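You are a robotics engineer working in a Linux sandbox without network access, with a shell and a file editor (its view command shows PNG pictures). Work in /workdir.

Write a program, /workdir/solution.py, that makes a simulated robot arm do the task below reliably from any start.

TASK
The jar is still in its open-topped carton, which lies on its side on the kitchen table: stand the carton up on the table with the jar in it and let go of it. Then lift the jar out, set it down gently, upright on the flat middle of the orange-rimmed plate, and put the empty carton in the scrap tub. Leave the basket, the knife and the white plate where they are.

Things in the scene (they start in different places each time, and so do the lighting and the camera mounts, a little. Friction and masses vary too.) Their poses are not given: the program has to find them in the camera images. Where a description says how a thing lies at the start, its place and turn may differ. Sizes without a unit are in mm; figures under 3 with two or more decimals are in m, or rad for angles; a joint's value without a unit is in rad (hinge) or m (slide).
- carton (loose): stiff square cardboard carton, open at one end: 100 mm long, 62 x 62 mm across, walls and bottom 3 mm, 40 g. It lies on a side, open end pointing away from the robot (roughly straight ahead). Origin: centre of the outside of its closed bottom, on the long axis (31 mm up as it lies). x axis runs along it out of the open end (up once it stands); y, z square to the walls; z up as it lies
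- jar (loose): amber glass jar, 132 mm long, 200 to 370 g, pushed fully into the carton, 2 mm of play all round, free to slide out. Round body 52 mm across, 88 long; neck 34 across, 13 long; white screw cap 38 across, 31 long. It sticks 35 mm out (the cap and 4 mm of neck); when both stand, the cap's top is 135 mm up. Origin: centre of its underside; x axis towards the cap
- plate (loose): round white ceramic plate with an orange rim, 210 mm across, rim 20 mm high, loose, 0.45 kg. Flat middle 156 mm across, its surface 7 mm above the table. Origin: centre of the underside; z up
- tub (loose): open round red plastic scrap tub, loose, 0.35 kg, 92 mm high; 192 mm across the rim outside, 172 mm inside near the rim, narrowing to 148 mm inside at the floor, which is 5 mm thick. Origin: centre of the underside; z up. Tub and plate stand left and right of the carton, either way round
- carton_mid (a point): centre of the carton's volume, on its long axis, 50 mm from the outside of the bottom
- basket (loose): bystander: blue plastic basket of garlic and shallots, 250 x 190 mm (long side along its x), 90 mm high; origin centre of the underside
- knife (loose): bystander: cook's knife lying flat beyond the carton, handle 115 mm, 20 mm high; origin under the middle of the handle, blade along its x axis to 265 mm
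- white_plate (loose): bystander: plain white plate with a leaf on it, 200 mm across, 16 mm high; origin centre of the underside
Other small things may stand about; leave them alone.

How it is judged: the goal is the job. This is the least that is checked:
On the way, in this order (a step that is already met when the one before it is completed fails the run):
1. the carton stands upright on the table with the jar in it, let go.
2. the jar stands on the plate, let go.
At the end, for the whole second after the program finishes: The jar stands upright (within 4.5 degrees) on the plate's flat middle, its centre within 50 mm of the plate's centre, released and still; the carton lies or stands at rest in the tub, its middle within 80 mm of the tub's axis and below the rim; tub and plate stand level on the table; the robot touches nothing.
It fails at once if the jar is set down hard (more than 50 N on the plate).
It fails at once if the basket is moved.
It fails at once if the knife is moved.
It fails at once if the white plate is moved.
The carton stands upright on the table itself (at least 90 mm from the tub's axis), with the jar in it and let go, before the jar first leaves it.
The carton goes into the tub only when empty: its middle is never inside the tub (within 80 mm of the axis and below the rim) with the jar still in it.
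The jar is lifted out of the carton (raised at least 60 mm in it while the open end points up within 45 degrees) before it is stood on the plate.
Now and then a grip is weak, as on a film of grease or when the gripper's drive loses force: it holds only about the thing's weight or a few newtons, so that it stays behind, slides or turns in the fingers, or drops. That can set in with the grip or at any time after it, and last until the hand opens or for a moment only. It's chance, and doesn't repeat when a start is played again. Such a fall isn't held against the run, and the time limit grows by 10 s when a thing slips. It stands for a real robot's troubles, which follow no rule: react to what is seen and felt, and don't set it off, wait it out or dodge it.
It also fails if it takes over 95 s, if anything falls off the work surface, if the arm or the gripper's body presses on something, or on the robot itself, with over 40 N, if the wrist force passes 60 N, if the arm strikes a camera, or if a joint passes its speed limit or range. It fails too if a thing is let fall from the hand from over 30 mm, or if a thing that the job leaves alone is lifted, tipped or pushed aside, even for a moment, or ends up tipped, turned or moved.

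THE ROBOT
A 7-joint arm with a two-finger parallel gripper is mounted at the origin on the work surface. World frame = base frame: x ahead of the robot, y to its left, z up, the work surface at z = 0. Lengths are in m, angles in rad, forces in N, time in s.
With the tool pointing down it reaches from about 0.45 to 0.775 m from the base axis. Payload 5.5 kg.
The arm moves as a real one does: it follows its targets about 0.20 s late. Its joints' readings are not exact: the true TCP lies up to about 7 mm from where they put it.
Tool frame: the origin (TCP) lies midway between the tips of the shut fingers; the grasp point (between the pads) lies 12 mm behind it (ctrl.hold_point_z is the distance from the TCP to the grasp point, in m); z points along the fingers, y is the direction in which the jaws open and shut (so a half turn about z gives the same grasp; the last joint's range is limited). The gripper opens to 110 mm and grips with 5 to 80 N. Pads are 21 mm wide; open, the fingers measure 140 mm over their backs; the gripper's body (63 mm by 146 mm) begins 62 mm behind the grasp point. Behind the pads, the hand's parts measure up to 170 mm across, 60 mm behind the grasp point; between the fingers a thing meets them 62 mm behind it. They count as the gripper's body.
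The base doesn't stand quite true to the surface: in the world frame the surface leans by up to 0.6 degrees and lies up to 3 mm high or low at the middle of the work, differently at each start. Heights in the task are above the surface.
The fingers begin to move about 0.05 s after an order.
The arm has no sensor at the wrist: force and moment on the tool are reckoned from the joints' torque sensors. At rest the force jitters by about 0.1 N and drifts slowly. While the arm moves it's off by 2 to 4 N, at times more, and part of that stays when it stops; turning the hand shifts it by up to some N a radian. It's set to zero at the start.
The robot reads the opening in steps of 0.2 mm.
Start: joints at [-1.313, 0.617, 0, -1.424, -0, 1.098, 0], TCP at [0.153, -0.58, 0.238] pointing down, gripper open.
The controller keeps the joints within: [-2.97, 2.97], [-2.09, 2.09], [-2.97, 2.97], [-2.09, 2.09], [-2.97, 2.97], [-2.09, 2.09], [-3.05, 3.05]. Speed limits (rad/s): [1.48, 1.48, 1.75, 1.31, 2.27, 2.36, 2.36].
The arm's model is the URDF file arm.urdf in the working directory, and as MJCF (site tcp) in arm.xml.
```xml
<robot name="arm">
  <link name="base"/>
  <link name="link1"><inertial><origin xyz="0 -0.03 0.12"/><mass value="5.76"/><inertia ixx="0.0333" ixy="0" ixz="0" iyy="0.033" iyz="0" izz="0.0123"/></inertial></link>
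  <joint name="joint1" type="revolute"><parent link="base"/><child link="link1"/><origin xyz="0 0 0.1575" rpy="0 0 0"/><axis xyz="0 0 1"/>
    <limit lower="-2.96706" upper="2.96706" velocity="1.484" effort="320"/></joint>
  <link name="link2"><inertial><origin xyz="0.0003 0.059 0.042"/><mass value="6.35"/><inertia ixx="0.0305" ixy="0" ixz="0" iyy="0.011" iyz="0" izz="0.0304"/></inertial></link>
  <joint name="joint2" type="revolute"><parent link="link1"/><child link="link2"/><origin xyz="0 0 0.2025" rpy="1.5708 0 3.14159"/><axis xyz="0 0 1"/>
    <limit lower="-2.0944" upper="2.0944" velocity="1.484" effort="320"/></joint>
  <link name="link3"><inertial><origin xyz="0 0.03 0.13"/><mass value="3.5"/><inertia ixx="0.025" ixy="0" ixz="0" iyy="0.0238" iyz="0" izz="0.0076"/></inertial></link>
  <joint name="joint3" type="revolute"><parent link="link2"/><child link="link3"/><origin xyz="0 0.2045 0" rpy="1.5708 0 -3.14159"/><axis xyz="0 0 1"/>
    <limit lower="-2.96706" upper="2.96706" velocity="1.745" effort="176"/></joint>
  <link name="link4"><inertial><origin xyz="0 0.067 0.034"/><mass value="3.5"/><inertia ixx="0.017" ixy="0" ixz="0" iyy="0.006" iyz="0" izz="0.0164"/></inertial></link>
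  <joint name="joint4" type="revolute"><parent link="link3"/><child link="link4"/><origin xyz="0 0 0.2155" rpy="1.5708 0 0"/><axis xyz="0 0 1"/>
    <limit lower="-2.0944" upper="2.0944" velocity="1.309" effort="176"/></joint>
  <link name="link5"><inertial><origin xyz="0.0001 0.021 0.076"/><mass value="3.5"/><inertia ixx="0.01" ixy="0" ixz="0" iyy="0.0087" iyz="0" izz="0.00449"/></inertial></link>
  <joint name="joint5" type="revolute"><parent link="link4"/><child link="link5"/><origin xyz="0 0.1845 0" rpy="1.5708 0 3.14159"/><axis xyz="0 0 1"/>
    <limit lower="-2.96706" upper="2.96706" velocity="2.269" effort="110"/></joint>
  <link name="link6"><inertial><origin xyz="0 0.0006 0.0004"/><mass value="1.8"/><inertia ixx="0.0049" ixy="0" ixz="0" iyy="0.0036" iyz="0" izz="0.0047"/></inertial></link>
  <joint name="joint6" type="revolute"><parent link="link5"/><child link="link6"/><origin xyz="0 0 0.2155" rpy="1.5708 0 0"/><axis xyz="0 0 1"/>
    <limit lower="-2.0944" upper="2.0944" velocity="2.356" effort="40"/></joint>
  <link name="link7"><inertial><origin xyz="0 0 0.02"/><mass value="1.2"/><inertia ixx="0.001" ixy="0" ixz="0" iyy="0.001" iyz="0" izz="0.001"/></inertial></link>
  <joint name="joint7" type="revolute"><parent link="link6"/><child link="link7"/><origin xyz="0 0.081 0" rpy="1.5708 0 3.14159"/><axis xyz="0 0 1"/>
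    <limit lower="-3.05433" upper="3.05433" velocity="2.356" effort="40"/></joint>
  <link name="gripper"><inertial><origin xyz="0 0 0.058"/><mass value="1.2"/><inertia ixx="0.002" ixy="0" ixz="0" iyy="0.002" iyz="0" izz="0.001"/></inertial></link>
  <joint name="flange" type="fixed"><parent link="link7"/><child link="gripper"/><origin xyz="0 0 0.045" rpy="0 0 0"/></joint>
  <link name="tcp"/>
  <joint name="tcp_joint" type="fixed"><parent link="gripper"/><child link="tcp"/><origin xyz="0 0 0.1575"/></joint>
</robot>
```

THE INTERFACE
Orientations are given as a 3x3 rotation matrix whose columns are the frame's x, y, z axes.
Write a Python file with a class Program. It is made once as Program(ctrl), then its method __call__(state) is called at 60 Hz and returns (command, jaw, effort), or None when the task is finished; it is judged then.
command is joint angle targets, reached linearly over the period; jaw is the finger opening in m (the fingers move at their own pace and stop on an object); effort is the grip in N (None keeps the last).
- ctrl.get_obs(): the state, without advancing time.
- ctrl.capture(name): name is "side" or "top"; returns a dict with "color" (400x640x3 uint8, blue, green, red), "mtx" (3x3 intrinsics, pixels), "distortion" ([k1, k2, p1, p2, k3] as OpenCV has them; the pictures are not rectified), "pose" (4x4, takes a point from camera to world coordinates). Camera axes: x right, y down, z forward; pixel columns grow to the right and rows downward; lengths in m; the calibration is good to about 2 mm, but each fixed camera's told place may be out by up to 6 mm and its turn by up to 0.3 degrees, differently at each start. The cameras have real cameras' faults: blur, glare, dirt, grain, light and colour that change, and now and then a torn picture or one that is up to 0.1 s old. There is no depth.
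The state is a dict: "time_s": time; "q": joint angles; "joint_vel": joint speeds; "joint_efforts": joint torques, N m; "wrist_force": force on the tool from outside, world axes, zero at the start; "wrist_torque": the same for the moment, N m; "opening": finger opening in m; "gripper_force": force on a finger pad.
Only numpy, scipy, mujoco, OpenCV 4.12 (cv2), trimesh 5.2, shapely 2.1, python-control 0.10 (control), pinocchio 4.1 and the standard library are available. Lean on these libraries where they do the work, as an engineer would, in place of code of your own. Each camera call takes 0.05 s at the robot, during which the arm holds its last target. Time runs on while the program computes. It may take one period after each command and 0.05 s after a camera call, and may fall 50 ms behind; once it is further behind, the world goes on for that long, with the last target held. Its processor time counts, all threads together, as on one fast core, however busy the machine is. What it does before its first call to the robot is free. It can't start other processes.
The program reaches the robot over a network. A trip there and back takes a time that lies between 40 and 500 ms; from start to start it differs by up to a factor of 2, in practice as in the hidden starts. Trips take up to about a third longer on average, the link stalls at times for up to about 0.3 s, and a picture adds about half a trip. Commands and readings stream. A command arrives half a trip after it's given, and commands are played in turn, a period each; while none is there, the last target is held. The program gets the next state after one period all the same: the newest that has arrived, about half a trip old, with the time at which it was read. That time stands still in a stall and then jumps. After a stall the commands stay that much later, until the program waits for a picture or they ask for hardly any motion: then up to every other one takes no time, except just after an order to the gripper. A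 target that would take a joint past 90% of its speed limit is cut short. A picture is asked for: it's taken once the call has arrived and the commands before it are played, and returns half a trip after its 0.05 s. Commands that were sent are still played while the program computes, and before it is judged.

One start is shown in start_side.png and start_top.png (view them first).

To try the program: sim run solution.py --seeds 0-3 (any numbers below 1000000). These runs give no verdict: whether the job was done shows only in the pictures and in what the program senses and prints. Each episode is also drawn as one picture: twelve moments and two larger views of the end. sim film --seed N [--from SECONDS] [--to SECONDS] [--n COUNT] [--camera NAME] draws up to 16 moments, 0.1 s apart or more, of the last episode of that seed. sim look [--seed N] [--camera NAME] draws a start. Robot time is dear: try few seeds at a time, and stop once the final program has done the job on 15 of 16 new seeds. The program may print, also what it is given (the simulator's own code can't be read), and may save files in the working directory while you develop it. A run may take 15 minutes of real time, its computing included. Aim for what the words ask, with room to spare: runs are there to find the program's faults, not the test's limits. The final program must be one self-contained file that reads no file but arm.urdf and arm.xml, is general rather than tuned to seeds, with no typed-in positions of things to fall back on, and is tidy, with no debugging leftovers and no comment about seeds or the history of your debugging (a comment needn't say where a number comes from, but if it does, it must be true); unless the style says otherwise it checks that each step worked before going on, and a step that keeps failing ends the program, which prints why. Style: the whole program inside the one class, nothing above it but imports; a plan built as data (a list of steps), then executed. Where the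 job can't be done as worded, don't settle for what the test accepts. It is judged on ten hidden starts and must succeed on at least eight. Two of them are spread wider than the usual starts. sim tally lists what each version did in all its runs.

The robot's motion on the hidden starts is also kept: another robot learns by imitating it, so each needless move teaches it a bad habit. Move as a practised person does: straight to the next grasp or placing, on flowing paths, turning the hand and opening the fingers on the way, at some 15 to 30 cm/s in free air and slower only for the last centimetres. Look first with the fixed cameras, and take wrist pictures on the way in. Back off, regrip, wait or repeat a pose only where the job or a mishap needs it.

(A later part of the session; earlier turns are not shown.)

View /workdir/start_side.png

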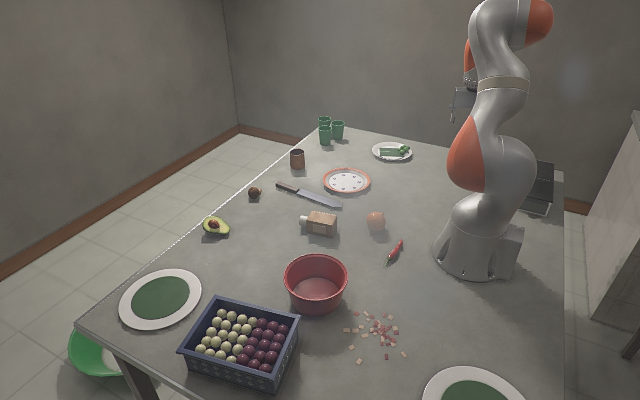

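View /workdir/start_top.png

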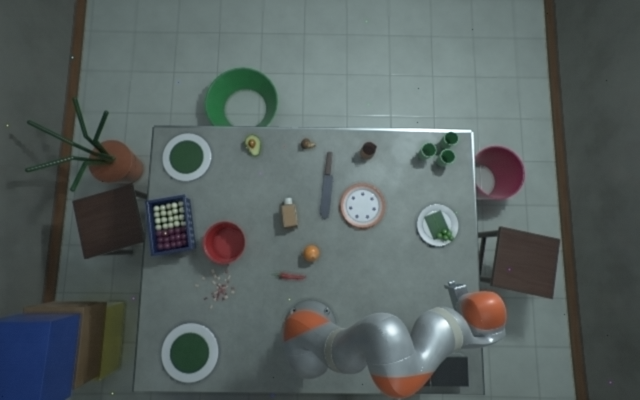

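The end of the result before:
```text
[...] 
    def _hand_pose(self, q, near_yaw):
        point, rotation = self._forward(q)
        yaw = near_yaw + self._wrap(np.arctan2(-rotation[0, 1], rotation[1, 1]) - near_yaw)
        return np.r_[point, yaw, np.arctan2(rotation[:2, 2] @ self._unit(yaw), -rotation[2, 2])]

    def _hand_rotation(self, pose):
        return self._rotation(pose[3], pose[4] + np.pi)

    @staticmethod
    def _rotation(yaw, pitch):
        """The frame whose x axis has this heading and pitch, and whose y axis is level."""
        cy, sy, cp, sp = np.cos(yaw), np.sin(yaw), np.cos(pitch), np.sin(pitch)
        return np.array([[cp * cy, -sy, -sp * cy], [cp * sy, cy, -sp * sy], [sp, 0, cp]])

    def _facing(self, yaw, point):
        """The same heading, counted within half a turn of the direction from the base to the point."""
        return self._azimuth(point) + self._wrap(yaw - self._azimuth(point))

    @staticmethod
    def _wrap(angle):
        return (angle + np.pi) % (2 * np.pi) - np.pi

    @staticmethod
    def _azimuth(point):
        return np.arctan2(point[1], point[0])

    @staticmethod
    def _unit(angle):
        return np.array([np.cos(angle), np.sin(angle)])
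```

```bash
cd /workdir; PYTHONPATH=dev python - <<'E'
from ed import R
R('"stand the jar up if it has fallen"','"stand a fallen jar up"')
R('''        turn = self._azimuth(spot) - self._azimuth(self.pose)
''','''        spot = np.clip(np.hypot(*spot), *self.REACH) * self._unit(self._azimuth(spot))
        turn = self._azimuth(spot) - self._azimuth(self.pose)
''')
R('''    MAX_TILT = 1.18 ''','''    REACH = 0.445, 0.775   # from the base axis, with the hand pointing down
    MAX_TILT = 1.18 ''')
E
cat > dev/diff.py <<'E'
import sys,pickle,glob,cv2,numpy as np
t=[]
for f in sorted(glob.glob('data/run_*.pkl'))[-int(sys.argv[1]):]:
    log,pics=pickle.load(open(f,'rb'))
    g=lambda p:(lambda a:a-cv2.GaussianBlur(a,(0,0),6))(cv2.GaussianBlur(np.log(p[1]['color'].astype('f4').mean(2)+10),(0,0),.8))
    a=np.vstack([(g(pics[-2])-g(pics[0]))[135:285,200:460],(g(pics[-1])-g(pics[1]))[135:275,220:480]]);a=(a*350+128).clip(0,255).astype('u1');cv2.putText(a,f[-11:-4],(2,12),0,.4,0);t.append(a)
    F=np.array([l[0]['wrist_force'][2] for l in log]);H=np.array([l[0]['gripper_force']>3 and l[2] in('carry_to','turn_upright') for l in log])
    e=[F[i-1:i+1].min()-np.median(F[i-35:i-7]) for i in range(50,len(F)-12) if H[i-50:i+12].all()]
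    print('%.1f'%max(e),end=' ')
cv2.imwrite('/tmp/a.png',np.vstack([np.hstack(t[i:i+6]) for i in range(0,len(t),6)]))
E
python dev/diff.py 18; sed -n 280,470p solution.py
```

View /tmp/a.png

```text
        turn = self._azimuth(spot) - self._azimuth(self.pose)
        goal = np.r_[spot, self.table + floor + self.grip.height, self.pose[3] + turn, 0]
        landing = self._landing(goal, 0.035, 0.01)
        stops, speed = [self.pose, landing[0][0]], self.TRAVEL
        if name == "jar":    # glass goes more gently, and low over the table once it is clear of the carton
            speed = self.GLASS_TRAVEL
            line = self._between(*stops, 30)
            stops[1:1] = [np.r_[pose[:2], stops[1][2], pose[3:]] for pose in line[:-4]
                          if np.linalg.norm(pose[:2] - self.pose[:2]) > 0.17
                          and np.linalg.norm(pose[:2] - self.tub) > 0.17][:1]
        route = [(pose, speed) for start, end in zip(stops, stops[1:])
                 for pose in self._route(start, end, self.grip.height + 0.015, self.WIDTH[name] * 0.7, name)]
        yield from self._move(route + landing[1:], touch_below=goal[2] + 0.03)
        self.place[name] = np.r_[spot, self.place[name][2] + turn, self.place[name][3]]
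        self.packed = False

    def _close(self, grip):
        """Closes the fingers and checks, by width and force, that they hold what they should."""
        least, most = grip.width
        for _ in range(3):
            yield from self._wait(0.15)
            self.jaw, self.effort = 0.0, grip.effort
            firm = yield from self._wait(1.0, lambda: self.state["gripper_force"] > 0.8 * grip.effort
                                         and self.state["opening"] < most)
            width = self.state["opening"]
            if firm and width > least:
                self.grip = grip
                return
            if width <= least:
                break
            yield from self._release()
            if width > most:    # a finger has caught something low as well, such as the plate's rim
                yield from self._move([(self.pose + [0, 0, 0.004, 0, 0], self.APPROACH)])
        raise self.Mishap(f"no firm grip, the fingers closed to {1000 * width:.0f} mm")

    def _release(self):
        width, self.grip = self.state["opening"], None
        self.jaw = min(width + 0.024, 0.11)
        if not (yield from self._wait(1.5, lambda: self.state["opening"] > width + 0.004)):
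            raise self.Mishap("the fingers did not open")

    def _withdraw(self):
        yield from self._move([(np.r_[self.pose[:2], 0.2, self.pose[3:]], self.TRAVEL)])
        yield from self._wait(0.15)

    def _check_jar_on_plate(self):
        """Confirms the jar, and finds the carton afresh, as taking the jar out may have shifted it."""
        self._confirm(self._jar_in_place, "the jar is not seen standing on the plate")
        self.place["carton"] = self._find_carton()

    def _check_carton_in_tub(self):
        self._confirm(lambda: self._overlap(self.shapes["carton"], self.place["carton"])[0] > self.LEAST_SCORE,
                      "the carton is not seen in the tub")
        if not self._jar_in_place():
            self._confirm(self._jar_in_place, "the jar is no longer seen on the plate")

    def _confirm(self, test, complaint):
        """Looks and tests; a second look tells a bad picture from a mishap."""
        for _ in range(2):
            self._look()
            if test():
                return
        raise self.Mishap(complaint)

    # ------------------------------------------------------------------ what is where

    def _shape(self, name):
        return self.shapes["packed carton" if name == "carton" and self.packed else name]

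    def _stands(self, name):
        return self.place[name][3] > self.UP / 2

    def _within(self, name, centre, radius):
        return np.linalg.norm(self.place[name][:2] - centre) < radius

    def _jar_delivered(self):
        return not self.packed and self._stands("jar") and self._within("jar", self.plate, self.PLATE.allowed)

    def _support(self, point):
        """Height of the surface that a thing at this point rests on."""
        on_plate = np.linalg.norm(point[:2] - self.plate) < self.PLATE.radius
        return self.table + (self.PLATE.floor if on_plate else 0)

    def _obstacles(self, *without):
        """Upright cylinders (centre, radius, top) round the tub, the carton and the jar."""
        found = [(self.tub, self.TUB.radius, self.TUB.rim)]
        for name in self.place.keys() - without:
            radius, top = ((self.WIDTH[name] * 0.7, self.LENGTH[name]) if self._stands(name)
                           else (self.LENGTH[name] * 0.6, self.WIDTH[name]))
            found.append((self.place[name][:2], radius, top + self._support(self.place[name])))
        return found

    def _clearance(self, name):
        """The map of distances to anything, `name` aside, that either camera does not take for bare table."""
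        busy = self._distance(self.plate) < self.PLATE.radius
        for view in self.views:
            itself = self._mask(view, self._shape(name), self.place[name], 5)
            tones = cv2.GaussianBlur(self._on_table(view, view.tones * (1 - itself[..., None]), 0), (0, 0), 1)
            odd = np.abs(tones - self._local_median(tones, 2)) > (0.14, 0.08, 0.07)
            busy |= odd.any(-1) & (self._on_table(view, itself, 0) == 0)
        free = cv2.medianBlur((~busy).astype(np.uint8), 3)
        return self.CELL * cv2.distanceTransform(free, cv2.DIST_L2, 5)

    def _free_spot(self, name, point):
        """A bare patch of table near `point`, far enough out for the hand to lean away from the base."""
        lack = np.maximum(0.065 - self._clearance(name), 0)
        radius = self._distance(np.zeros(2))
        spots = self.grid[(radius > 0.658) & (radius < 0.71)]
        cost = np.linalg.norm(spots - point, axis=1)
        for share, weight in ((1, 8), (0.75, 1), (0.5, 1)):
            cells = np.round((point + share * (spots - point) - self.grid[0, 0]) / self.CELL).astype(int)
            cost += weight * lack[tuple(np.clip(cells, 0, np.array(lack.shape) - 1).T)]
        for centre, size, _ in self._obstacles(*(self.place if self.packed else [name])):
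            for share in (1, 0.85):    # room for the hand, which ends up on the base's side of the spot
                cost += 8 * np.maximum(size + 0.11 - np.linalg.norm(share * spots - centre, axis=1), 0)
        return spots[np.argmin(cost)]

    # ------------------------------------------------------------------ finding things

    def _find_at_start(self):
        self._look()
        self._find_dishes()
        for view in self.views:    # the tub may hide part of the carton
            view.tub = self._mask(view, self.shapes["tub"], np.r_[self.tub, 0, self.UP], 5) > 0
            view.tub &= cv2.dilate(view.evidence[..., self.RED], np.ones((3, 3), np.uint8)) > 0.3
            view.evidence[view.tub] = 0
        left, right = sorted((self.tub[1], self.plate[1]), reverse=True)
        between = (self.grid[..., 1] < left) & (self.grid[..., 1] > right) & (self._distance(self.plate) > 0.11)
        rough, _ = self._locate("carton", between & (np.abs(self._distance(np.zeros(2)) - 0.58) < 0.18), (0,))

        # Each camera is off in its own way: fit the carton in each, and meet where the sight lines do.
        box = self.shapes["carton"]
        fits = [(view, self._fit(box, rough, (0, 1, 2), [view])[0]) for view in self.views]
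        fits = [(view, fit) for view, fit in fits if self._agreement(box, fit, [view]) > 0.55]
        if not fits or np.linalg.norm(fits[0][1][:2] - fits[-1][1][:2]) > 0.04:
            raise self.Mishap("the carton is not clearly seen")
        rays = [np.r_[rough[:2], 0] - view.pose[:3, 3] for view, _ in fits]
        weights = [np.eye(2) - np.outer(ray[:2], ray[:2]) / (ray @ ray) for ray in rays]
        point = np.linalg.solve(sum(weights), sum(weight @ fit[:2] for weight, (_, fit) in zip(weights, fits)))
        for view, fit in fits:
            self.shift[view.name][:2] = point - fit[:2]
            view.pose[:2, 3] += point - fit[:2]
        yaw = self._fit(box, np.r_[point, rough[2:]], (2,))[0][2]
        if self._unit(yaw) @ point < 0:    # the open end points away from the robot
            yaw += np.pi
        self.place = dict.fromkeys(("carton", "jar"), np.r_[point, yaw, 0])

        for view in self.views:
            bare = self._mask(view, self.shapes["packed carton"], self.place["carton"], 7)[..., None] == 0
            self.background[view.name] = SimpleNamespace(tones=view.tones * bare, evidence=view.evidence * bare,
                                                         tub=view.tub)

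    def _find_dishes(self):
        """Finds the tub by its red outline and the plate by its orange ring."""
        in_reach = np.abs(self._distance(np.zeros(2)) - 0.6) < 0.25
        point, _ = self._peak(self._likely(self.RED, 0.07, 0.17), in_reach)
        tub, score = self._fit(self.shapes["tub"], np.r_[point, 0, self.UP], (0, 1))
        self.tub = tub[:2]
        self.plate, match = self._peak(self._ring_match(), in_reach & (self._distance(tub) > 0.18))
        if score < 0.01 or match < 0.7:
            raise self.Mishap("the tub or the plate is not seen")

    def _ring_match(self):
        """The map of how like the plate's rim the pictures are, summed over the cameras."""
        cells = int(0.125 / self.CELL)
        radius = self.CELL * np.hypot(*np.mgrid[-cells:cells + 1, -cells:cells + 1])
        ring = np.exp(-((radius - 0.097) / 0.011) ** 2).astype(np.float32)
        total = 0
        for view in self.views:
            orange = np.clip(view.tones[..., 1], 0, 0.2) * view.evidence[..., self.SEEN]
            orange[self._mask(view, self.shapes["tub"], np.r_[self.tub, 0, self.UP], 5) > 0] = 0
            padded = np.pad(self._on_table(view, orange, self.PLATE.rim), cells)
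            padded[::4, ::4] += 0.02    # keeps the normalised match small where there is nothing
            total += cv2.matchTemplate(padded, ring, cv2.TM_CCOEFF_NORMED)
        return total

    def _find_again(self):
        """Finds carton and jar wherever they have got to, once two looks in a row agree."""
        before = None
        for _ in range(8):
            self._look()
            plate, match = self._peak(self._ring_match(), self._distance(self.plate) < 0.05)
            if match > 1:    # a falling jar may have nudged it
                self.plate = plate
            carton = self._find_carton()
            jar, packed = self._find_jar(carton)
            now = np.r_[carton[:2], jar[:2]]
            if before is not None and np.abs(now - before).max() < 0.006:
                if packed:
                    carton = np.r_[carton[:2], jar[2:]]    # the cap tells which end is open
                self.place, self.packed = {"carton": carton, "jar": jar}, packed
Traceback (most recent call last):
  File "/workdir/dev/diff.py", line 9, in <module>
    print('%.1f'%max(e),end=' ')
                 ~~~^^^
ValueError: max() iterable argument is empty
```

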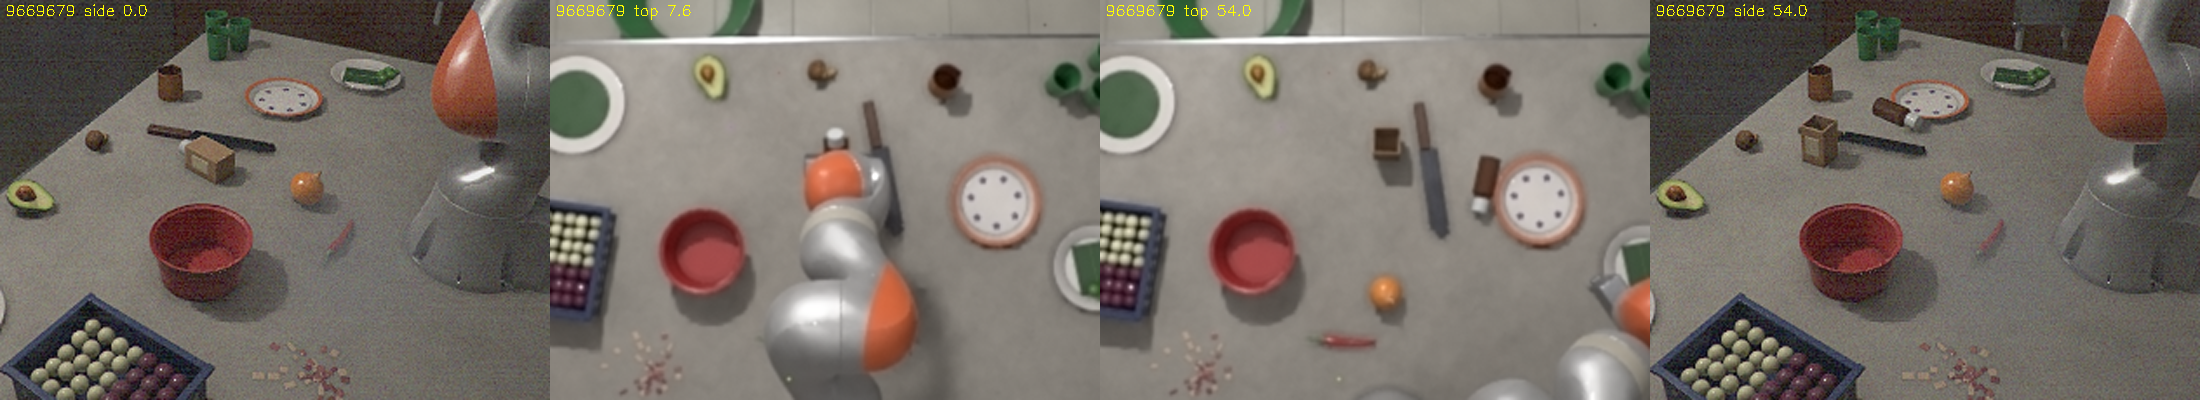

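```bash
cd /workdir && cat solution.py; cat dev/diff.py; cat dev/logger.py; sim tally | tail -40
```

```text
from collections import Counter, deque
from itertools import product
from types import SimpleNamespace

import cv2
import mujoco
import numpy as np
from scipy.optimize import minimize


class Program:
    """Stands the carton up, lifts the jar onto the plate and puts the empty carton in the tub.

    A hand pose is (x, y, z, yaw, tilt): the grasp point, the heading of the plane the fingers
    swing in (the jaws close across it), and how far they lean from straight down towards that heading.
    A thing's place is (x, y, yaw, pitch): the point on its axis MIDDLE from its bottom, the heading
    of that axis and its pitch (0 lying, UP standing).
    """

    class Mishap(Exception):
        """An action did not have the result it should have had."""

    RATE = 60
    TRIES = 4
    JOINT_RANGE = np.array([2.97, 2.09, 2.97, 2.09, 2.97, 2.09, 3.05])
    JOINT_SPEED = np.array([1.48, 1.48, 1.75, 1.31, 2.27, 2.36, 2.36])
    TRAVEL, GLASS_TRAVEL, APPROACH, CREEP = 0.28, 0.2, 0.13, 0.015    # m/s
    TURN = 1.0             # rad/s
    REACH = 0.445, 0.775   # from the base axis, with the hand pointing down
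    MAX_TILT = 1.18        # any flatter and the wrist comes too near the table
    TOUCH_FORCE = 5.0

    UP = np.pi / 2
    MIDDLE = 0.05
    LENGTH = {"carton": 0.100, "jar": 0.132}
    WIDTH = {"carton": 0.062, "jar": 0.052}
    CARTON_FLOOR = 0.003
    PLATE = SimpleNamespace(radius=0.105, rim=0.020, floor=0.007, allowed=0.042)
    TUB = SimpleNamespace(radius=0.096, rim=0.092, floor=0.005, allowed=0.070)

    # width: least and most that the fingers may close to; gap: their opening on the way in;
    # height: of the grasp point over the thing's underside; along: its distance from the thing's bottom.
    # The efforts are low enough for a load to slide in the pads before it can press hard on anything.
    GRIPS = {
        "packed carton": SimpleNamespace(width=(0.058, 0.067), gap=0.110, effort=13.0, height=0.042, along=0.072),
        "lying jar": SimpleNamespace(width=(0.047, 0.057), gap=0.080, effort=13.0, height=0.031, along=0.064),
        "cap": SimpleNamespace(width=(0.035, 0.042), gap=0.085, effort=10.0, height=0.121),
        "standing carton": SimpleNamespace(width=(0.058, 0.090), gap=0.110, effort=7.0, height=0.078),
        "lying carton": SimpleNamespace(width=(0.058, 0.070), gap=0.110, effort=7.0, height=0.045),
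    }

    CARD, GLASS, CAP, RED, SEEN = range(5)    # channels of a view's evidence
    LEAST_SCORE = 1.2e-3                      # square metres of evidence for a thing to count as seen
    CELL = 0.005                              # size of a cell in the maps of the table

    def __init__(self, ctrl):
        self.plan = [
            {"name": "find the things",
             "done": lambda: self.up_to_date,
             "actions": [(self._survey,)]},
            {"name": "stand the carton up",
             "done": lambda: not self.packed or self._stands("carton"),
             "actions": [(self._grasp_to_turn, "carton", "packed carton"), (self._turn_upright,),
                         (self._leave_standing, "carton")]},
            {"name": "stand a fallen jar up",
             "done": lambda: self._stands("jar"),
             "actions": [(self._grasp_to_turn, "jar", "lying jar"), (self._turn_upright,),
                         (self._leave_standing, "jar")]},
            {"name": "put the jar on the plate",
             "done": self._jar_delivered,
             "actions": [(self._grasp_from_above, "jar"), (self._carry_to, "jar", "plate"),
                         (self._release,), (self._check_jar_on_plate,)]},
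            {"name": "put the carton in the tub",
             "done": lambda: self._within("carton", self.tub, self.TUB.allowed),
             "actions": [(self._grasp_from_above, "carton"), (self._carry_to, "carton", "tub"),
                         (self._release,), (self._withdraw,), (self._check_carton_in_tub,)]},
        ]

        self.model = mujoco.MjModel.from_xml_path("arm.xml")
        self.data = mujoco.MjData(self.model)
        self.grid = self.CELL * np.stack(np.meshgrid(np.arange(40, 184), np.arange(-130, 130), indexing="ij"), -1)
        # A shape is a list of convex parts: (evidence channel, corners, height of the axis when lying).
        box = [(self.CARD, np.array(list(product((0, 0.1), (-0.031, 0.031), (-0.031, 0.031)))), 0.031)]
        cap = [(self.CAP, self._cylinder(0.104, 0.135, 0.019), 0.031)]
        jar = [(self.GLASS, self._cylinder(0, 0.088, 0.026), 0.026),
               (self.GLASS, self._cylinder(0.088, 0.101, 0.017), 0.026),
               (self.CAP, self._cylinder(0.101, 0.132, 0.019), 0.026)]
        tub = [(self.RED, self._cylinder(0, self.TUB.rim, 0.079, self.TUB.radius), 0)]
        self.shapes = {"carton": box, "jar": jar, "packed carton": box + cap, "tub": tub}

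        self.place = {}              # where the carton and the jar are believed to be
        self.plate = self.tub = None
        self.packed = True           # the jar is in the carton
        self.carton_stood = False
        self.up_to_date = False
        self.table = 0.0             # height of the table as the arm finds it
        self.shift = {"top": np.zeros(3), "side": np.zeros(3)}    # corrections to the cameras' told places
        self.background = {}         # each camera's view of the scene without carton and jar
        self.views = []
        self.grip = self.turn_legs = self.grasp_tilt = None

        self.ctrl = ctrl
        self.state = self.q = self.pose = None
        self.jaw, self.effort = 0.11, None
        self.forces = deque(maxlen=36)
        self.stale_ticks = 0
        self.commands = self._execute()

    def __call__(self, state):
        stale = self.state is not None and state["time_s"] == self.state["time_s"]
        self.stale_ticks = self.stale_ticks + 1 if stale else 0
        self.state = state
        self.forces.append(state["wrist_force"][2])
        return next(self.commands, None)

    def _execute(self):
        """Does the first step of the plan that is not done yet, until none is left."""
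        self.q = np.array(self.state["q"])
        self.pose = self._hand_pose(self.q, self._azimuth(self._forward(self.q)[0]))
        failures = Counter()
        while step := next((step for step in self.plan if not step["done"]()), None):
            if not self.packed and not self.carton_stood:
                print("Stopping: the jar came out before the carton had been stood up.")
                return
            try:
                for action, *arguments in step["actions"]:
                    yield from action(*arguments) or ()
            except self.Mishap as mishap:
                print(f"{self.state['time_s']:.1f} s, {step['name']}: {mishap}")
                failures[step["name"]] += 1
                if failures[step["name"]] == self.TRIES:
                    print(f"Stopping: could not {step['name']} in {self.TRIES} tries.")
                    return
                self.up_to_date = False
        print("Done: the jar stands on the plate and the carton is in the tub.")

    # ------------------------------------------------------------------ actions

    def _survey(self):
        if self.background:
            yield from self._stand_aside()
            self._find_again()
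        else:
            self._find_at_start()
        self.up_to_date = True

    def _stand_aside(self):
        """Opens the hand and takes the arm to the right of the work, out of both cameras' way."""
        self.grip = None
        self.jaw = max(self.jaw, 0.1)
        azimuth = max(min(self._azimuth(self.pose), self._azimuth(self.place["carton"])) - 0.6, -1.3)
        height = max(self.pose[2] + 0.02, 0.2)
        raised = np.r_[self.pose[:2], height, self.pose[3], self.pose[4] / 3]
        yield from self._wait(0.3)
        yield from self._move([(self.pose + [0, 0, 0.02, 0, 0], self.TRAVEL), (raised, self.TRAVEL),
                               (np.r_[0.56 * self._unit(azimuth), height, azimuth, 0], self.TRAVEL)])
        yield from self._wait(0.3)

    def _grasp_to_turn(self, name, grip_name):
        """Grasps a lying thing with the hand leaning so that a quarter turn will stand it on a free spot."""
        grip, place = self.GRIPS[grip_name], self.place[name]
        point = place[:2] + (grip.along - self.MIDDLE) * self._unit(place[2])
        height = self._support(point) + grip.height
        spot = self._free_spot(name, point)
        offset = grip.height - self.WIDTH[name] / 2
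        steepest = np.clip(np.arcsin(np.clip((0.745 - np.hypot(*point)) / 0.27, 0, 1)), 0.4, self.UP / 2)

        def options():
            for swivel, lean, side in product((0, 0.5, -0.5), (steepest, 0.4, 0.2), (1, -1)):
                half_turn = np.pi if side < 0 else 0
                heading = self._azimuth(spot) + swivel
                start = np.r_[point, height, self._facing(place[2] + half_turn, point), -side * lean]
                end = np.r_[spot - offset * self._unit(heading), self.table + grip.along,
                            self._facing(heading + half_turn, spot), side * min(self.UP - lean, self.MAX_TILT)]
                if max(abs(pose[3] - self._azimuth(pose)) for pose in (start, end)) > 2.8:
                    continue
                lifted, midway = start + [0, 0, 0.03, 0, side * 0.12], (start + end) / 2
                midway[2] = self.table + np.hypot(grip.along, grip.height) + 0.028
                turn = [(lifted, self.APPROACH), (midway, self.TRAVEL)] + self._landing(end, 0.028, 0.014)
                yield self._reach(start, creep=name == "jar"), turn

        reach, self.turn_legs = self._best_option(options(), name, grip)
        self.jaw = grip.gap
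        yield from self._move(reach, touch_below=height + 0.015 if name == "jar" else None)
        yield from self._close(grip)

    def _turn_upright(self):
        self.grasp_tilt = self.pose[4]
        yield from self._move(self.turn_legs, touch_below=self.table + self.grip.along + 0.028)

    def _leave_standing(self, name):
        """Checks that the thing just set down has not turned in the fingers, lets go, and notes its place."""
        shape = self._shape(name)
        cap, along, side = shape[-1:], self.grip.along, np.sign(self.pose[4])
        heading = self.pose[3] + (np.pi if side < 0 else 0)
        ahead = self._unit(heading)
        felt = np.r_[self.pose[:2] + (self.grip.height - self.WIDTH[name] / 2) * ahead, heading, self.UP]
        self._look("top")
        seen, _ = self._fit(cap, felt, (0, 1))
        square = (abs(self.pose[4] - self.grasp_tilt) > self.UP - 0.06
                  and self._agreement(cap, seen) > 0.6 and np.linalg.norm(seen - felt) < 0.018)
        if square:
            yield from self._release()
            self.place[name] = self.place["jar"] = self._reconcile(felt, seen, self.pose[2] - along)
        else:
            self._look()
            pitch = self._pitch_in_hand(shape, felt)
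            if pitch < self.UP - 0.35:
                yield from self._level_out(pitch, side)
                raise self.Mishap(f"the {name} turned in the fingers, to {np.degrees(pitch):.0f} degrees")
            yield from self._release()
            yield from self._wait(0.5)    # from a slight slant it rocks upright
            self._look()
            seen, score = self._fit(shape, felt, (0, 1))
            by_cap, _ = self._fit(cap, seen, (0, 1), self.views[:1])
            if self._agreement(cap, by_cap, self.views[:1]) > 0.6:
                seen = by_cap
            if score < self.LEAST_SCORE or np.linalg.norm(seen - felt) > 0.03:
                raise self.Mishap(f"the {name} is not seen upright between the fingers")
            self.place[name] = self.place["jar"] = seen
        self.carton_stood = True

    def _pitch_in_hand(self, shape, felt):
        """The pitch about the jaws' axis that fits the pictures; upright unless another is clearly better."""
        def score(pitch):
            lever = (self.grip.along - self.MIDDLE) * np.cos(pitch)
            return max(self._score(shape, np.r_[felt[:2] + (slide - lever) * self._unit(felt[2]), felt[2], pitch])
                       for slide in (-0.01, 0, 0.01, 0.02)) + (pitch == self.UP) * self.LEAST_SCORE / 2

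        return max(np.linspace(0, self.UP, 13), key=score)

    def _reconcile(self, felt, seen, early):
        """The place of a thing just stood up, from touch and sight; corrects the table's height and the cameras.

        Across the jaws the felt place is exact. Along the heading, unless the load has slid, touchdown came
        `early` by the table's height less the cameras' error, and the thing is seen `beyond` its felt place
        by minus their sum: that gives both.
        """
        ahead = np.r_[self._unit(felt[2]), 0, 0]
        beyond = (seen - felt) @ ahead
        place = felt + beyond * ahead
        if not self.carton_stood and -0.008 < early < 0.016:
            place -= np.clip((early + beyond) / 2, -0.008, 0.008) * ahead
            self.table = np.clip((early - beyond) / 2, -0.005, 0.005)
            offset = np.clip((place - seen)[:2], -0.012, 0.012)
            self.plate, self.tub = self.plate + offset, self.tub + offset
            for shift in self.shift.values():
                shift[:2] += offset
        return place

    def _level_out(self, pitch, side):
        """Puts down a thing held at a slant: upright if the hand can lean that far, else lying."""
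        upright = abs(self.pose[4]) + self.UP - pitch < self.MAX_TILT
        goal = self.pose + [0, 0, 0, 0, side * ((self.UP if upright else 0) - pitch)]
        goal[2] = self.table + (self.grip.along if upright else self.grip.height - 0.004)
        clear = self.pose[2] + 0.015 - goal[2]
        lifted = self.pose + [0, 0, 0.015, 0, 0]
        yield from self._move([(lifted, self.APPROACH)] + self._landing(goal, max(clear, 0.02), 0.015),
                              touch_below=goal[2] + 0.03)
        yield from self._release()

    def _grasp_from_above(self, name):
        place = self.place[name]
        grip = self.GRIPS["cap" if name == "jar" else "standing carton" if self._stands(name) else "lying carton"]
        height = self._support(place) + grip.height + (self.CARTON_FLOOR if self.packed else 0)
        present = self.pose[3] - self._azimuth(self.pose) + self._azimuth(place)
        turns = np.arange(0, 2 * np.pi, self.UP if self._stands(name) else np.pi)
        yaws = [self._facing((present if name == "jar" else place[2]) + turn, place) for turn in turns]
        goals = [np.r_[place[:2], height, yaw, 0] for yaw in sorted(yaws, key=lambda yaw: abs(yaw - present))]
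        astride = np.linalg.norm(self.pose[:2] - place[:2]) < 0.04 and self.pose[2] < height
        options = (([(goal, self.TRAVEL)] if astride else self._reach(goal), []) for goal in goals)
        reach, _ = self._best_option(options, name, grip)
        self.jaw = grip.gap
        yield from self._move(reach)
        yield from self._close(grip)
< truncated lines 276-655 >
..., np.uint8))

    @staticmethod
    def _project(view, points):
        local = (points - view.pose[:3, 3]) @ view.pose[:3, :3]
        flat = local[..., :2] / local[..., 2:]
        r2 = np.sum(flat * flat, -1, keepdims=True)
        k1, k2, _, _, k3 = view.distortion
        bent = flat * (1 + r2 * (k1 + r2 * (k2 + r2 * k3)))
        return (bent * view.mtx.diagonal()[:2] + view.mtx[:2, 2]).astype(np.float32)

    def _on_table(self, view, image, height, step=1):
        """Resamples an image onto the map of the table, at a height above it."""
        grid = self.grid[::step, ::step]
        pixels = self._project(view, np.dstack([grid, np.full(grid.shape[:2], height)]))
        return cv2.remap(image, pixels, None, cv2.INTER_LINEAR)

    def _distance(self, point):
        """The map of distances from a point."""
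        return np.linalg.norm(self.grid - point[:2], axis=-1)

    def _peak(self, table_map, allowed):
        cell = np.unravel_index(np.argmax(np.where(allowed, table_map, -np.inf)), table_map.shape)
        return self.grid[cell], table_map[cell]

    def _likely(self, channel, height, size):
        """The map of how much of a colour both cameras see at a height, over about `size`."""
        total = sum(self._on_table(view, view.evidence[..., channel], height) for view in self.views)
        return cv2.GaussianBlur(total, (0, 0), size / 3.5 / self.CELL)

    # ------------------------------------------------------------------ paths: lists of (pose, speed) legs

    def _reach(self, goal, creep=False):
        """Legs that bring the open fingers over a grasp and down onto it."""
        above = goal + [0, 0, 0.05, 0, 0]
        legs = [(pose, self.TRAVEL) for pose in self._route(self.pose, above, 0.016, 0.06)]
        if creep:
            return legs + [(goal + [0, 0, 0.014, 0, 0], 0.06), (goal, 0.7 * self.CREEP)]
        return legs + [(goal, self.APPROACH)]

    def _landing(self, goal, height, doubt):
        """Legs down from `height` over a resting pose, creeping through the band where contact is due."""
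        return [(goal + [0, 0, rise, 0, 0], speed)
                for rise, speed in ((height, self.TRAVEL), (doubt, 0.06), (-doubt, self.CREEP))]

    def _route(self, start, goal, hang, radius, carried=None):
        """Poses from `start` to `goal` like a string pulled taut over what is in the way.

        `hang` and `radius` say how far the load, or the fingers, reach below and round the grasp point.
        """
        line = self._between(start, goal, 30)
        height = line[:, 2].copy()
        for centre, size, top in self._obstacles(carried):
            near = np.linalg.norm(line[:, :2] - centre, axis=1) < size + radius + 0.015
            height[near] = np.maximum(height[near], top + hang + 0.022)
        outline = np.c_[np.r_[np.arange(len(line)), len(line) / 2], np.r_[height, -1]]
        corners = np.sort(cv2.convexHull(outline.astype(np.float32), returnPoints=False).ravel())[:-1]
        return [np.r_[line[i, :2], height[i], line[i, 3:]] for i in corners] + [goal]

    def _best_option(self, options, name, grip):
        """The first (reach, onward) pair of paths that the arm can follow with room round the hand."""
        others = self._obstacles(*(self.place if self.packed else [name]))
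        hand = np.array([(x, y, -0.06) for x in (-0.032, 0.032) for y in np.linspace(-0.08, 0.08, 5)]
                        + [(0, side * (grip.gap / 2 + 0.015), 0.012) for side in (-1, 1)])
        best, best_room = None, -0.01
        for reach, onward in options:
            samples = self._sample(reach + onward)
            if samples is None:
                continue
            points = np.concatenate([pose[:3] + hand @ self._hand_rotation(pose).T for pose in samples[1][:, 7:]])
            room = min(np.maximum(np.linalg.norm(points[:, :2] - centre, axis=1) - size, points[:, 2] - top).min()
                       for centre, size, top in others)
            if room > 0.01:
                return reach, onward
            if room > best_room:
                best, best_room = (reach, onward), room
        if best is None:
            raise self.Mishap(f"there is no way to grasp the {name}")
        return best

    def _sample(self, legs):
        """Times and rows of (joints, pose) along the legs, or None if the arm cannot follow them."""
        q, pose = self.q, self.pose
        times, rows = [0.0], [np.r_[q, pose]]
        for goal, speed in legs:
            count = int(max(np.linalg.norm((goal - pose)[:3]) / 0.02, np.abs(goal - pose)[3:].max() / 0.07)) + 1
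            for pose in self._between(pose, goal, count)[1:]:
                q, error = self._inverse(pose, q)
                if error > 0.003 or np.any(np.abs(q) > self.JOINT_RANGE - 0.03):
                    return None
                rows.append(np.r_[q, pose])
                step = np.abs(rows[-1] - rows[-2])
                times.append(times[-1] + max(np.linalg.norm(step[7:10]) / speed, np.linalg.norm(step[10:]) / self.TURN,
                                             np.max(step[:7] / self.JOINT_SPEED) / 0.7, 1e-4))
        return np.array(times), np.array(rows)

    def _between(self, start, end, count):
        """Poses from one to another along an arc about the base."""
        polar = np.linspace(*(np.r_[np.hypot(*pose[:2]), self._azimuth(pose), pose[2:]] for pose in (start, end)),
                            count + 1)
        return np.c_[polar[:, :1] * self._unit(polar[:, 1]).T, polar[:, 2:]]

    # ------------------------------------------------------------------ moving

    def _move(self, legs, touch_below=None):
        """Follows the legs in one smooth motion; below the height `touch_below` it stops on contact."""
        samples = self._sample(legs)
        if samples is None:
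            raise self.Mishap("the path is out of reach")
        times, rows = samples
        window = np.hanning(23)[1:-1]
        ticks = np.arange(1 - len(window), np.ceil(times[-1] * self.RATE) + len(window)) / self.RATE
        track = np.transpose([np.convolve(np.interp(ticks, times, column), window / window.sum(), "valid")
                              for column in rows.T])
        descent = np.argmax(track[:, 9]) + self.RATE // 3
        for index, row in enumerate(track):
            self.q, self.pose = row[:7], row[7:]
            yield self._command()
            if touch_below is not None and index > descent and self.pose[2] < touch_below:
                while self.stale_ticks > 4:    # the link has stalled: do not press on unfelt
                    yield self._command()
                if self._touching():
                    break
        else:
            if touch_below is None or not (yield from self._wait(0.3, self._touching)):
                return
        # The targets run ahead of the arm: draw them back to where the contact was felt.
        self.pose = self._hand_pose(self.state["q"], self.pose[3]) - [0, 0, 0.001 * (self.grip is not None), 0, 0]
        for self.q in np.linspace(self.q, self._inverse(self.pose, self.q)[0], 4)[1:]:
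            yield self._command()

    def _touching(self):
        forces = np.array(self.forces)
        return forces[-2:].min() > np.median(forces[:-8]) + self.TOUCH_FORCE

    def _wait(self, seconds, until=lambda: False):
        for _ in range(round(seconds * self.RATE)):
            yield self._command()
            if until():
                return True
        return False

    def _command(self):
        if self.grip is not None and self.state["opening"] < self.grip.width[0] / 2:
            self.grip = None
            raise self.Mishap("the load slipped out of the fingers")
        return self.q, self.jaw, self.effort

    # ------------------------------------------------------------------ kinematics

    def _forward(self, q):
        """The grasp point and the tool's rotation."""
        self.data.qpos[:] = q
        mujoco.mj_kinematics(self.model, self.data)
        rotation = self.data.site_xmat[0].reshape(3, 3).copy()
        return self.data.site_xpos[0] - self.ctrl.hold_point_z * rotation[:, 2], rotation

    def _inverse(self, pose, q):
        """Damped least squares from `q`; the spare joint is used to keep the elbow and forearm unrolled."""
        goal, jacobian = self._hand_rotation(pose), np.zeros((6, 7))
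        posture = 1e-5 * np.array([0, 0, 1, 0, 0.5, 0, 0])
        for _ in range(3):
            point, rotation = self._forward(q)
            mujoco.mj_comPos(self.model, self.data)
            mujoco.mj_jac(self.model, self.data, jacobian[:3], jacobian[3:], point, self.model.site_bodyid[0])
            jacobian[3:] *= 0.3
            error = np.concatenate([pose[:3] - point, 0.3 * cv2.Rodrigues(goal @ rotation.T)[0].ravel()])
            q = q + np.linalg.solve(jacobian.T @ jacobian + np.diag(posture + 3e-5), jacobian.T @ error - posture * q)
        return q, np.linalg.norm(error)

    def _hand_pose(self, q, near_yaw):
        point, rotation = self._forward(q)
        yaw = near_yaw + self._wrap(np.arctan2(-rotation[0, 1], rotation[1, 1]) - near_yaw)
        return np.r_[point, yaw, np.arctan2(rotation[:2, 2] @ self._unit(yaw), -rotation[2, 2])]

    def _hand_rotation(self, pose):
        return self._rotation(pose[3], pose[4] + np.pi)

    @staticmethod
    def _rotation(yaw, pitch):
        """The frame whose x axis has this heading and pitch, and whose y axis is level."""
        cy, sy, cp, sp = np.cos(yaw), np.sin(yaw), np.cos(pitch), np.sin(pitch)
        return np.array([[cp * cy, -sy, -sp * cy], [cp * sy, cy, -sp * sy], [sp, 0, cp]])

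    def _facing(self, yaw, point):
        """The same heading, counted within half a turn of the direction from the base to the point."""
        return self._azimuth(point) + self._wrap(yaw - self._azimuth(point))

    @staticmethod
    def _wrap(angle):
        return (angle + np.pi) % (2 * np.pi) - np.pi

    @staticmethod
    def _azimuth(point):
        return np.arctan2(point[1], point[0])

    @staticmethod
    def _unit(angle):
        return np.array([np.cos(angle), np.sin(angle)])
import sys,pickle,glob,cv2,numpy as np
t=[]
for f in sorted(glob.glob('data/run_*.pkl'))[-int(sys.argv[1]):]:
    log,pics=pickle.load(open(f,'rb'))
    g=lambda p:(lambda a:a-cv2.GaussianBlur(a,(0,0),6))(cv2.GaussianBlur(np.log(p[1]['color'].astype('f4').mean(2)+10),(0,0),.8))
    a=np.vstack([(g(pics[-2])-g(pics[0]))[135:285,200:460],(g(pics[-1])-g(pics[1]))[135:275,220:480]]);a=(a*350+128).clip(0,255).astype('u1');cv2.putText(a,f[-11:-4],(2,12),0,.4,0);t.append(a)
    F=np.array([l[0]['wrist_force'][2] for l in log]);H=np.array([l[0]['gripper_force']>3 and l[2] in('carry_to','turn_upright') for l in log])
    e=[F[i-1:i+1].min()-np.median(F[i-35:i-7]) for i in range(50,len(F)-12) if H[i-50:i+12].all()]
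    print('%.1f'%max(e),end=' ')
cv2.imwrite('/tmp/a.png',np.vstack([np.hstack(t[i:i+6]) for i in range(0,len(t),6)]))

import pickle as _pk, time as _tm
_Base = Program
class Program(_Base):
    def __init__(s, ctrl):
        s._log=[]; s._pics=[]; s.tag=''; s._id=_tm.time_ns()//1000%10**11
        class C:
            hold_point_z=ctrl.hold_point_z
            get_obs=staticmethod(ctrl.get_obs)
            @staticmethod
            def capture(n):
                d=ctrl.capture(n); s._pics.append((n,dict(d),len(s._log),np.array(s.q))); return d
        _Base.__init__(s,C)
        def wrap(f):
            def g(*a):
                s.tag=f.__name__[1:]; s._ev.append((round(s.state['time_s'],1),s.tag)); return f(*a)
            return g
        s._ev=[]; s._gmin={}
        for st in s.plan: st['actions']=[(wrap(a[0]),*a[1:]) for a in st['actions']]
        print('log',s._id)
    def _leave_standing(s,name):
        z=s.pose[2]; yield from _Base._leave_standing(s,name)
        print(' upright z %.1f table %.1f'%(z*1e3,s.table*1e3),'shift',np.round(s.shift['top'][:2]*1e3,1),'views',len(s.views),np.round(s.place[name],3))
    def _carry_to(s,n,t):
        yield from _Base._carry_to(s,n,t)
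        print(' landed',n,'dz %.1f'%(1e3*(s.pose[2]-s.table-s.grip.height-(.007 if t=='plate' else .005))))
    def _jar_in_place(s):
        b=s.shapes['jar'][:1]; print(' jar agreement %.2f'%s._agreement(b,s.place['jar'])); return _Base._jar_in_place(s)
    def _find_carton(s):
        r=_Base._find_carton(s); a=s.place.get('carton')
        if a is not None and r is not a and s.tag!='survey': print(' carton moved',a.round(3),r.round(3))
        return r
    def _check_carton_in_tub(s):
        _Base._check_carton_in_tub(s); print(' tub score %.1f'%(1e4*s._score(s.shapes['carton'],s.place['carton'])))
    def _find_again(s):
        _Base._find_again(s); print(' found',{k:v.round(3).tolist() for k,v in s.place.items()},s.packed)
    def __call__(s, st):
        t=_tm.process_time(); r=None
        try:
            r=_Base.__call__(s,st)
            if r is not None and hasattr(s,'_inject'): r=s._inject(r)
        finally:
            s._log.append((dict(st),None if r is None else (np.array(r[0]),r[1],r[2]),s.tag,_tm.process_time()-t))
            if r is None: _pk.dump((s._log,s._pics),open('/workdir/data/run_%d.pkl'%s._id,'wb')); print(' ',' '.join('%s:%s'%e for e in s._ev))
        return r
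versions 1-3: 10 runs
version 4, dev/drop.py: 3 runs, on seeds 4-6; peak wrist force 38 N, highest fall 14 mm, largest shift of a thing to be left alone 6 mm
version 5, dev/logged.py: 4 runs, on seeds 0-3; peak wrist force 44 N, highest fall 0 mm, largest shift of a thing to be left alone 0 mm
version 6, dev/injA.py: 3 runs, on seeds 3,7-8; peak wrist force 17 N, highest fall 44 mm, largest shift of a thing to be left alone 0 mm
version 7, dev/injA.py: 4 runs, on seeds 3,7,9-10; peak wrist force 19 N, highest fall 538 mm, largest shift of a thing to be left alone 80 mm
version 8, dev/injA.py: 4 runs, on seeds 7,9-11; peak wrist force 21 N, highest fall 61 mm, largest shift of a thing to be left alone 0 mm
version 9, dev/cap.py: 36 runs, on seeds 9-44; peak wrist force 0 N, highest fall 0 mm, largest shift of a thing to be left alone 0 mm
version 10, dev/cap.py: 31 runs, on seeds 9-39; peak wrist force 0 N, highest fall 0 mm, largest shift of a thing to be left alone 0 mm
version 11, dev/logged.py: 6 runs, on seeds 11,14-18; peak wrist force 19 N, highest fall 0 mm, largest shift of a thing to be left alone 7 mm
version 12, dev/logged.py: 4 runs, on seeds 14-15,19-20; peak wrist force 24 N, highest fall 0 mm, largest shift of a thing to be left alone 0 mm
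version 13, dev/injA.py: 2 runs, on seeds 21-22; peak wrist force 27 N, highest fall 94 mm, largest shift of a thing to be left alone 12 mm
version 14, dev/injB.py: 2 runs, on seeds 23-24; peak wrist force 24 N, highest fall 16 mm, largest shift of a thing to be left alone 0 mm
version 15, dev/injA.py: 3 runs, on seeds 21-22,25; peak wrist force 27 N, highest fall 108 mm, largest shift of a thing to be left alone 48 mm
The program as it stands hasn't run.
```

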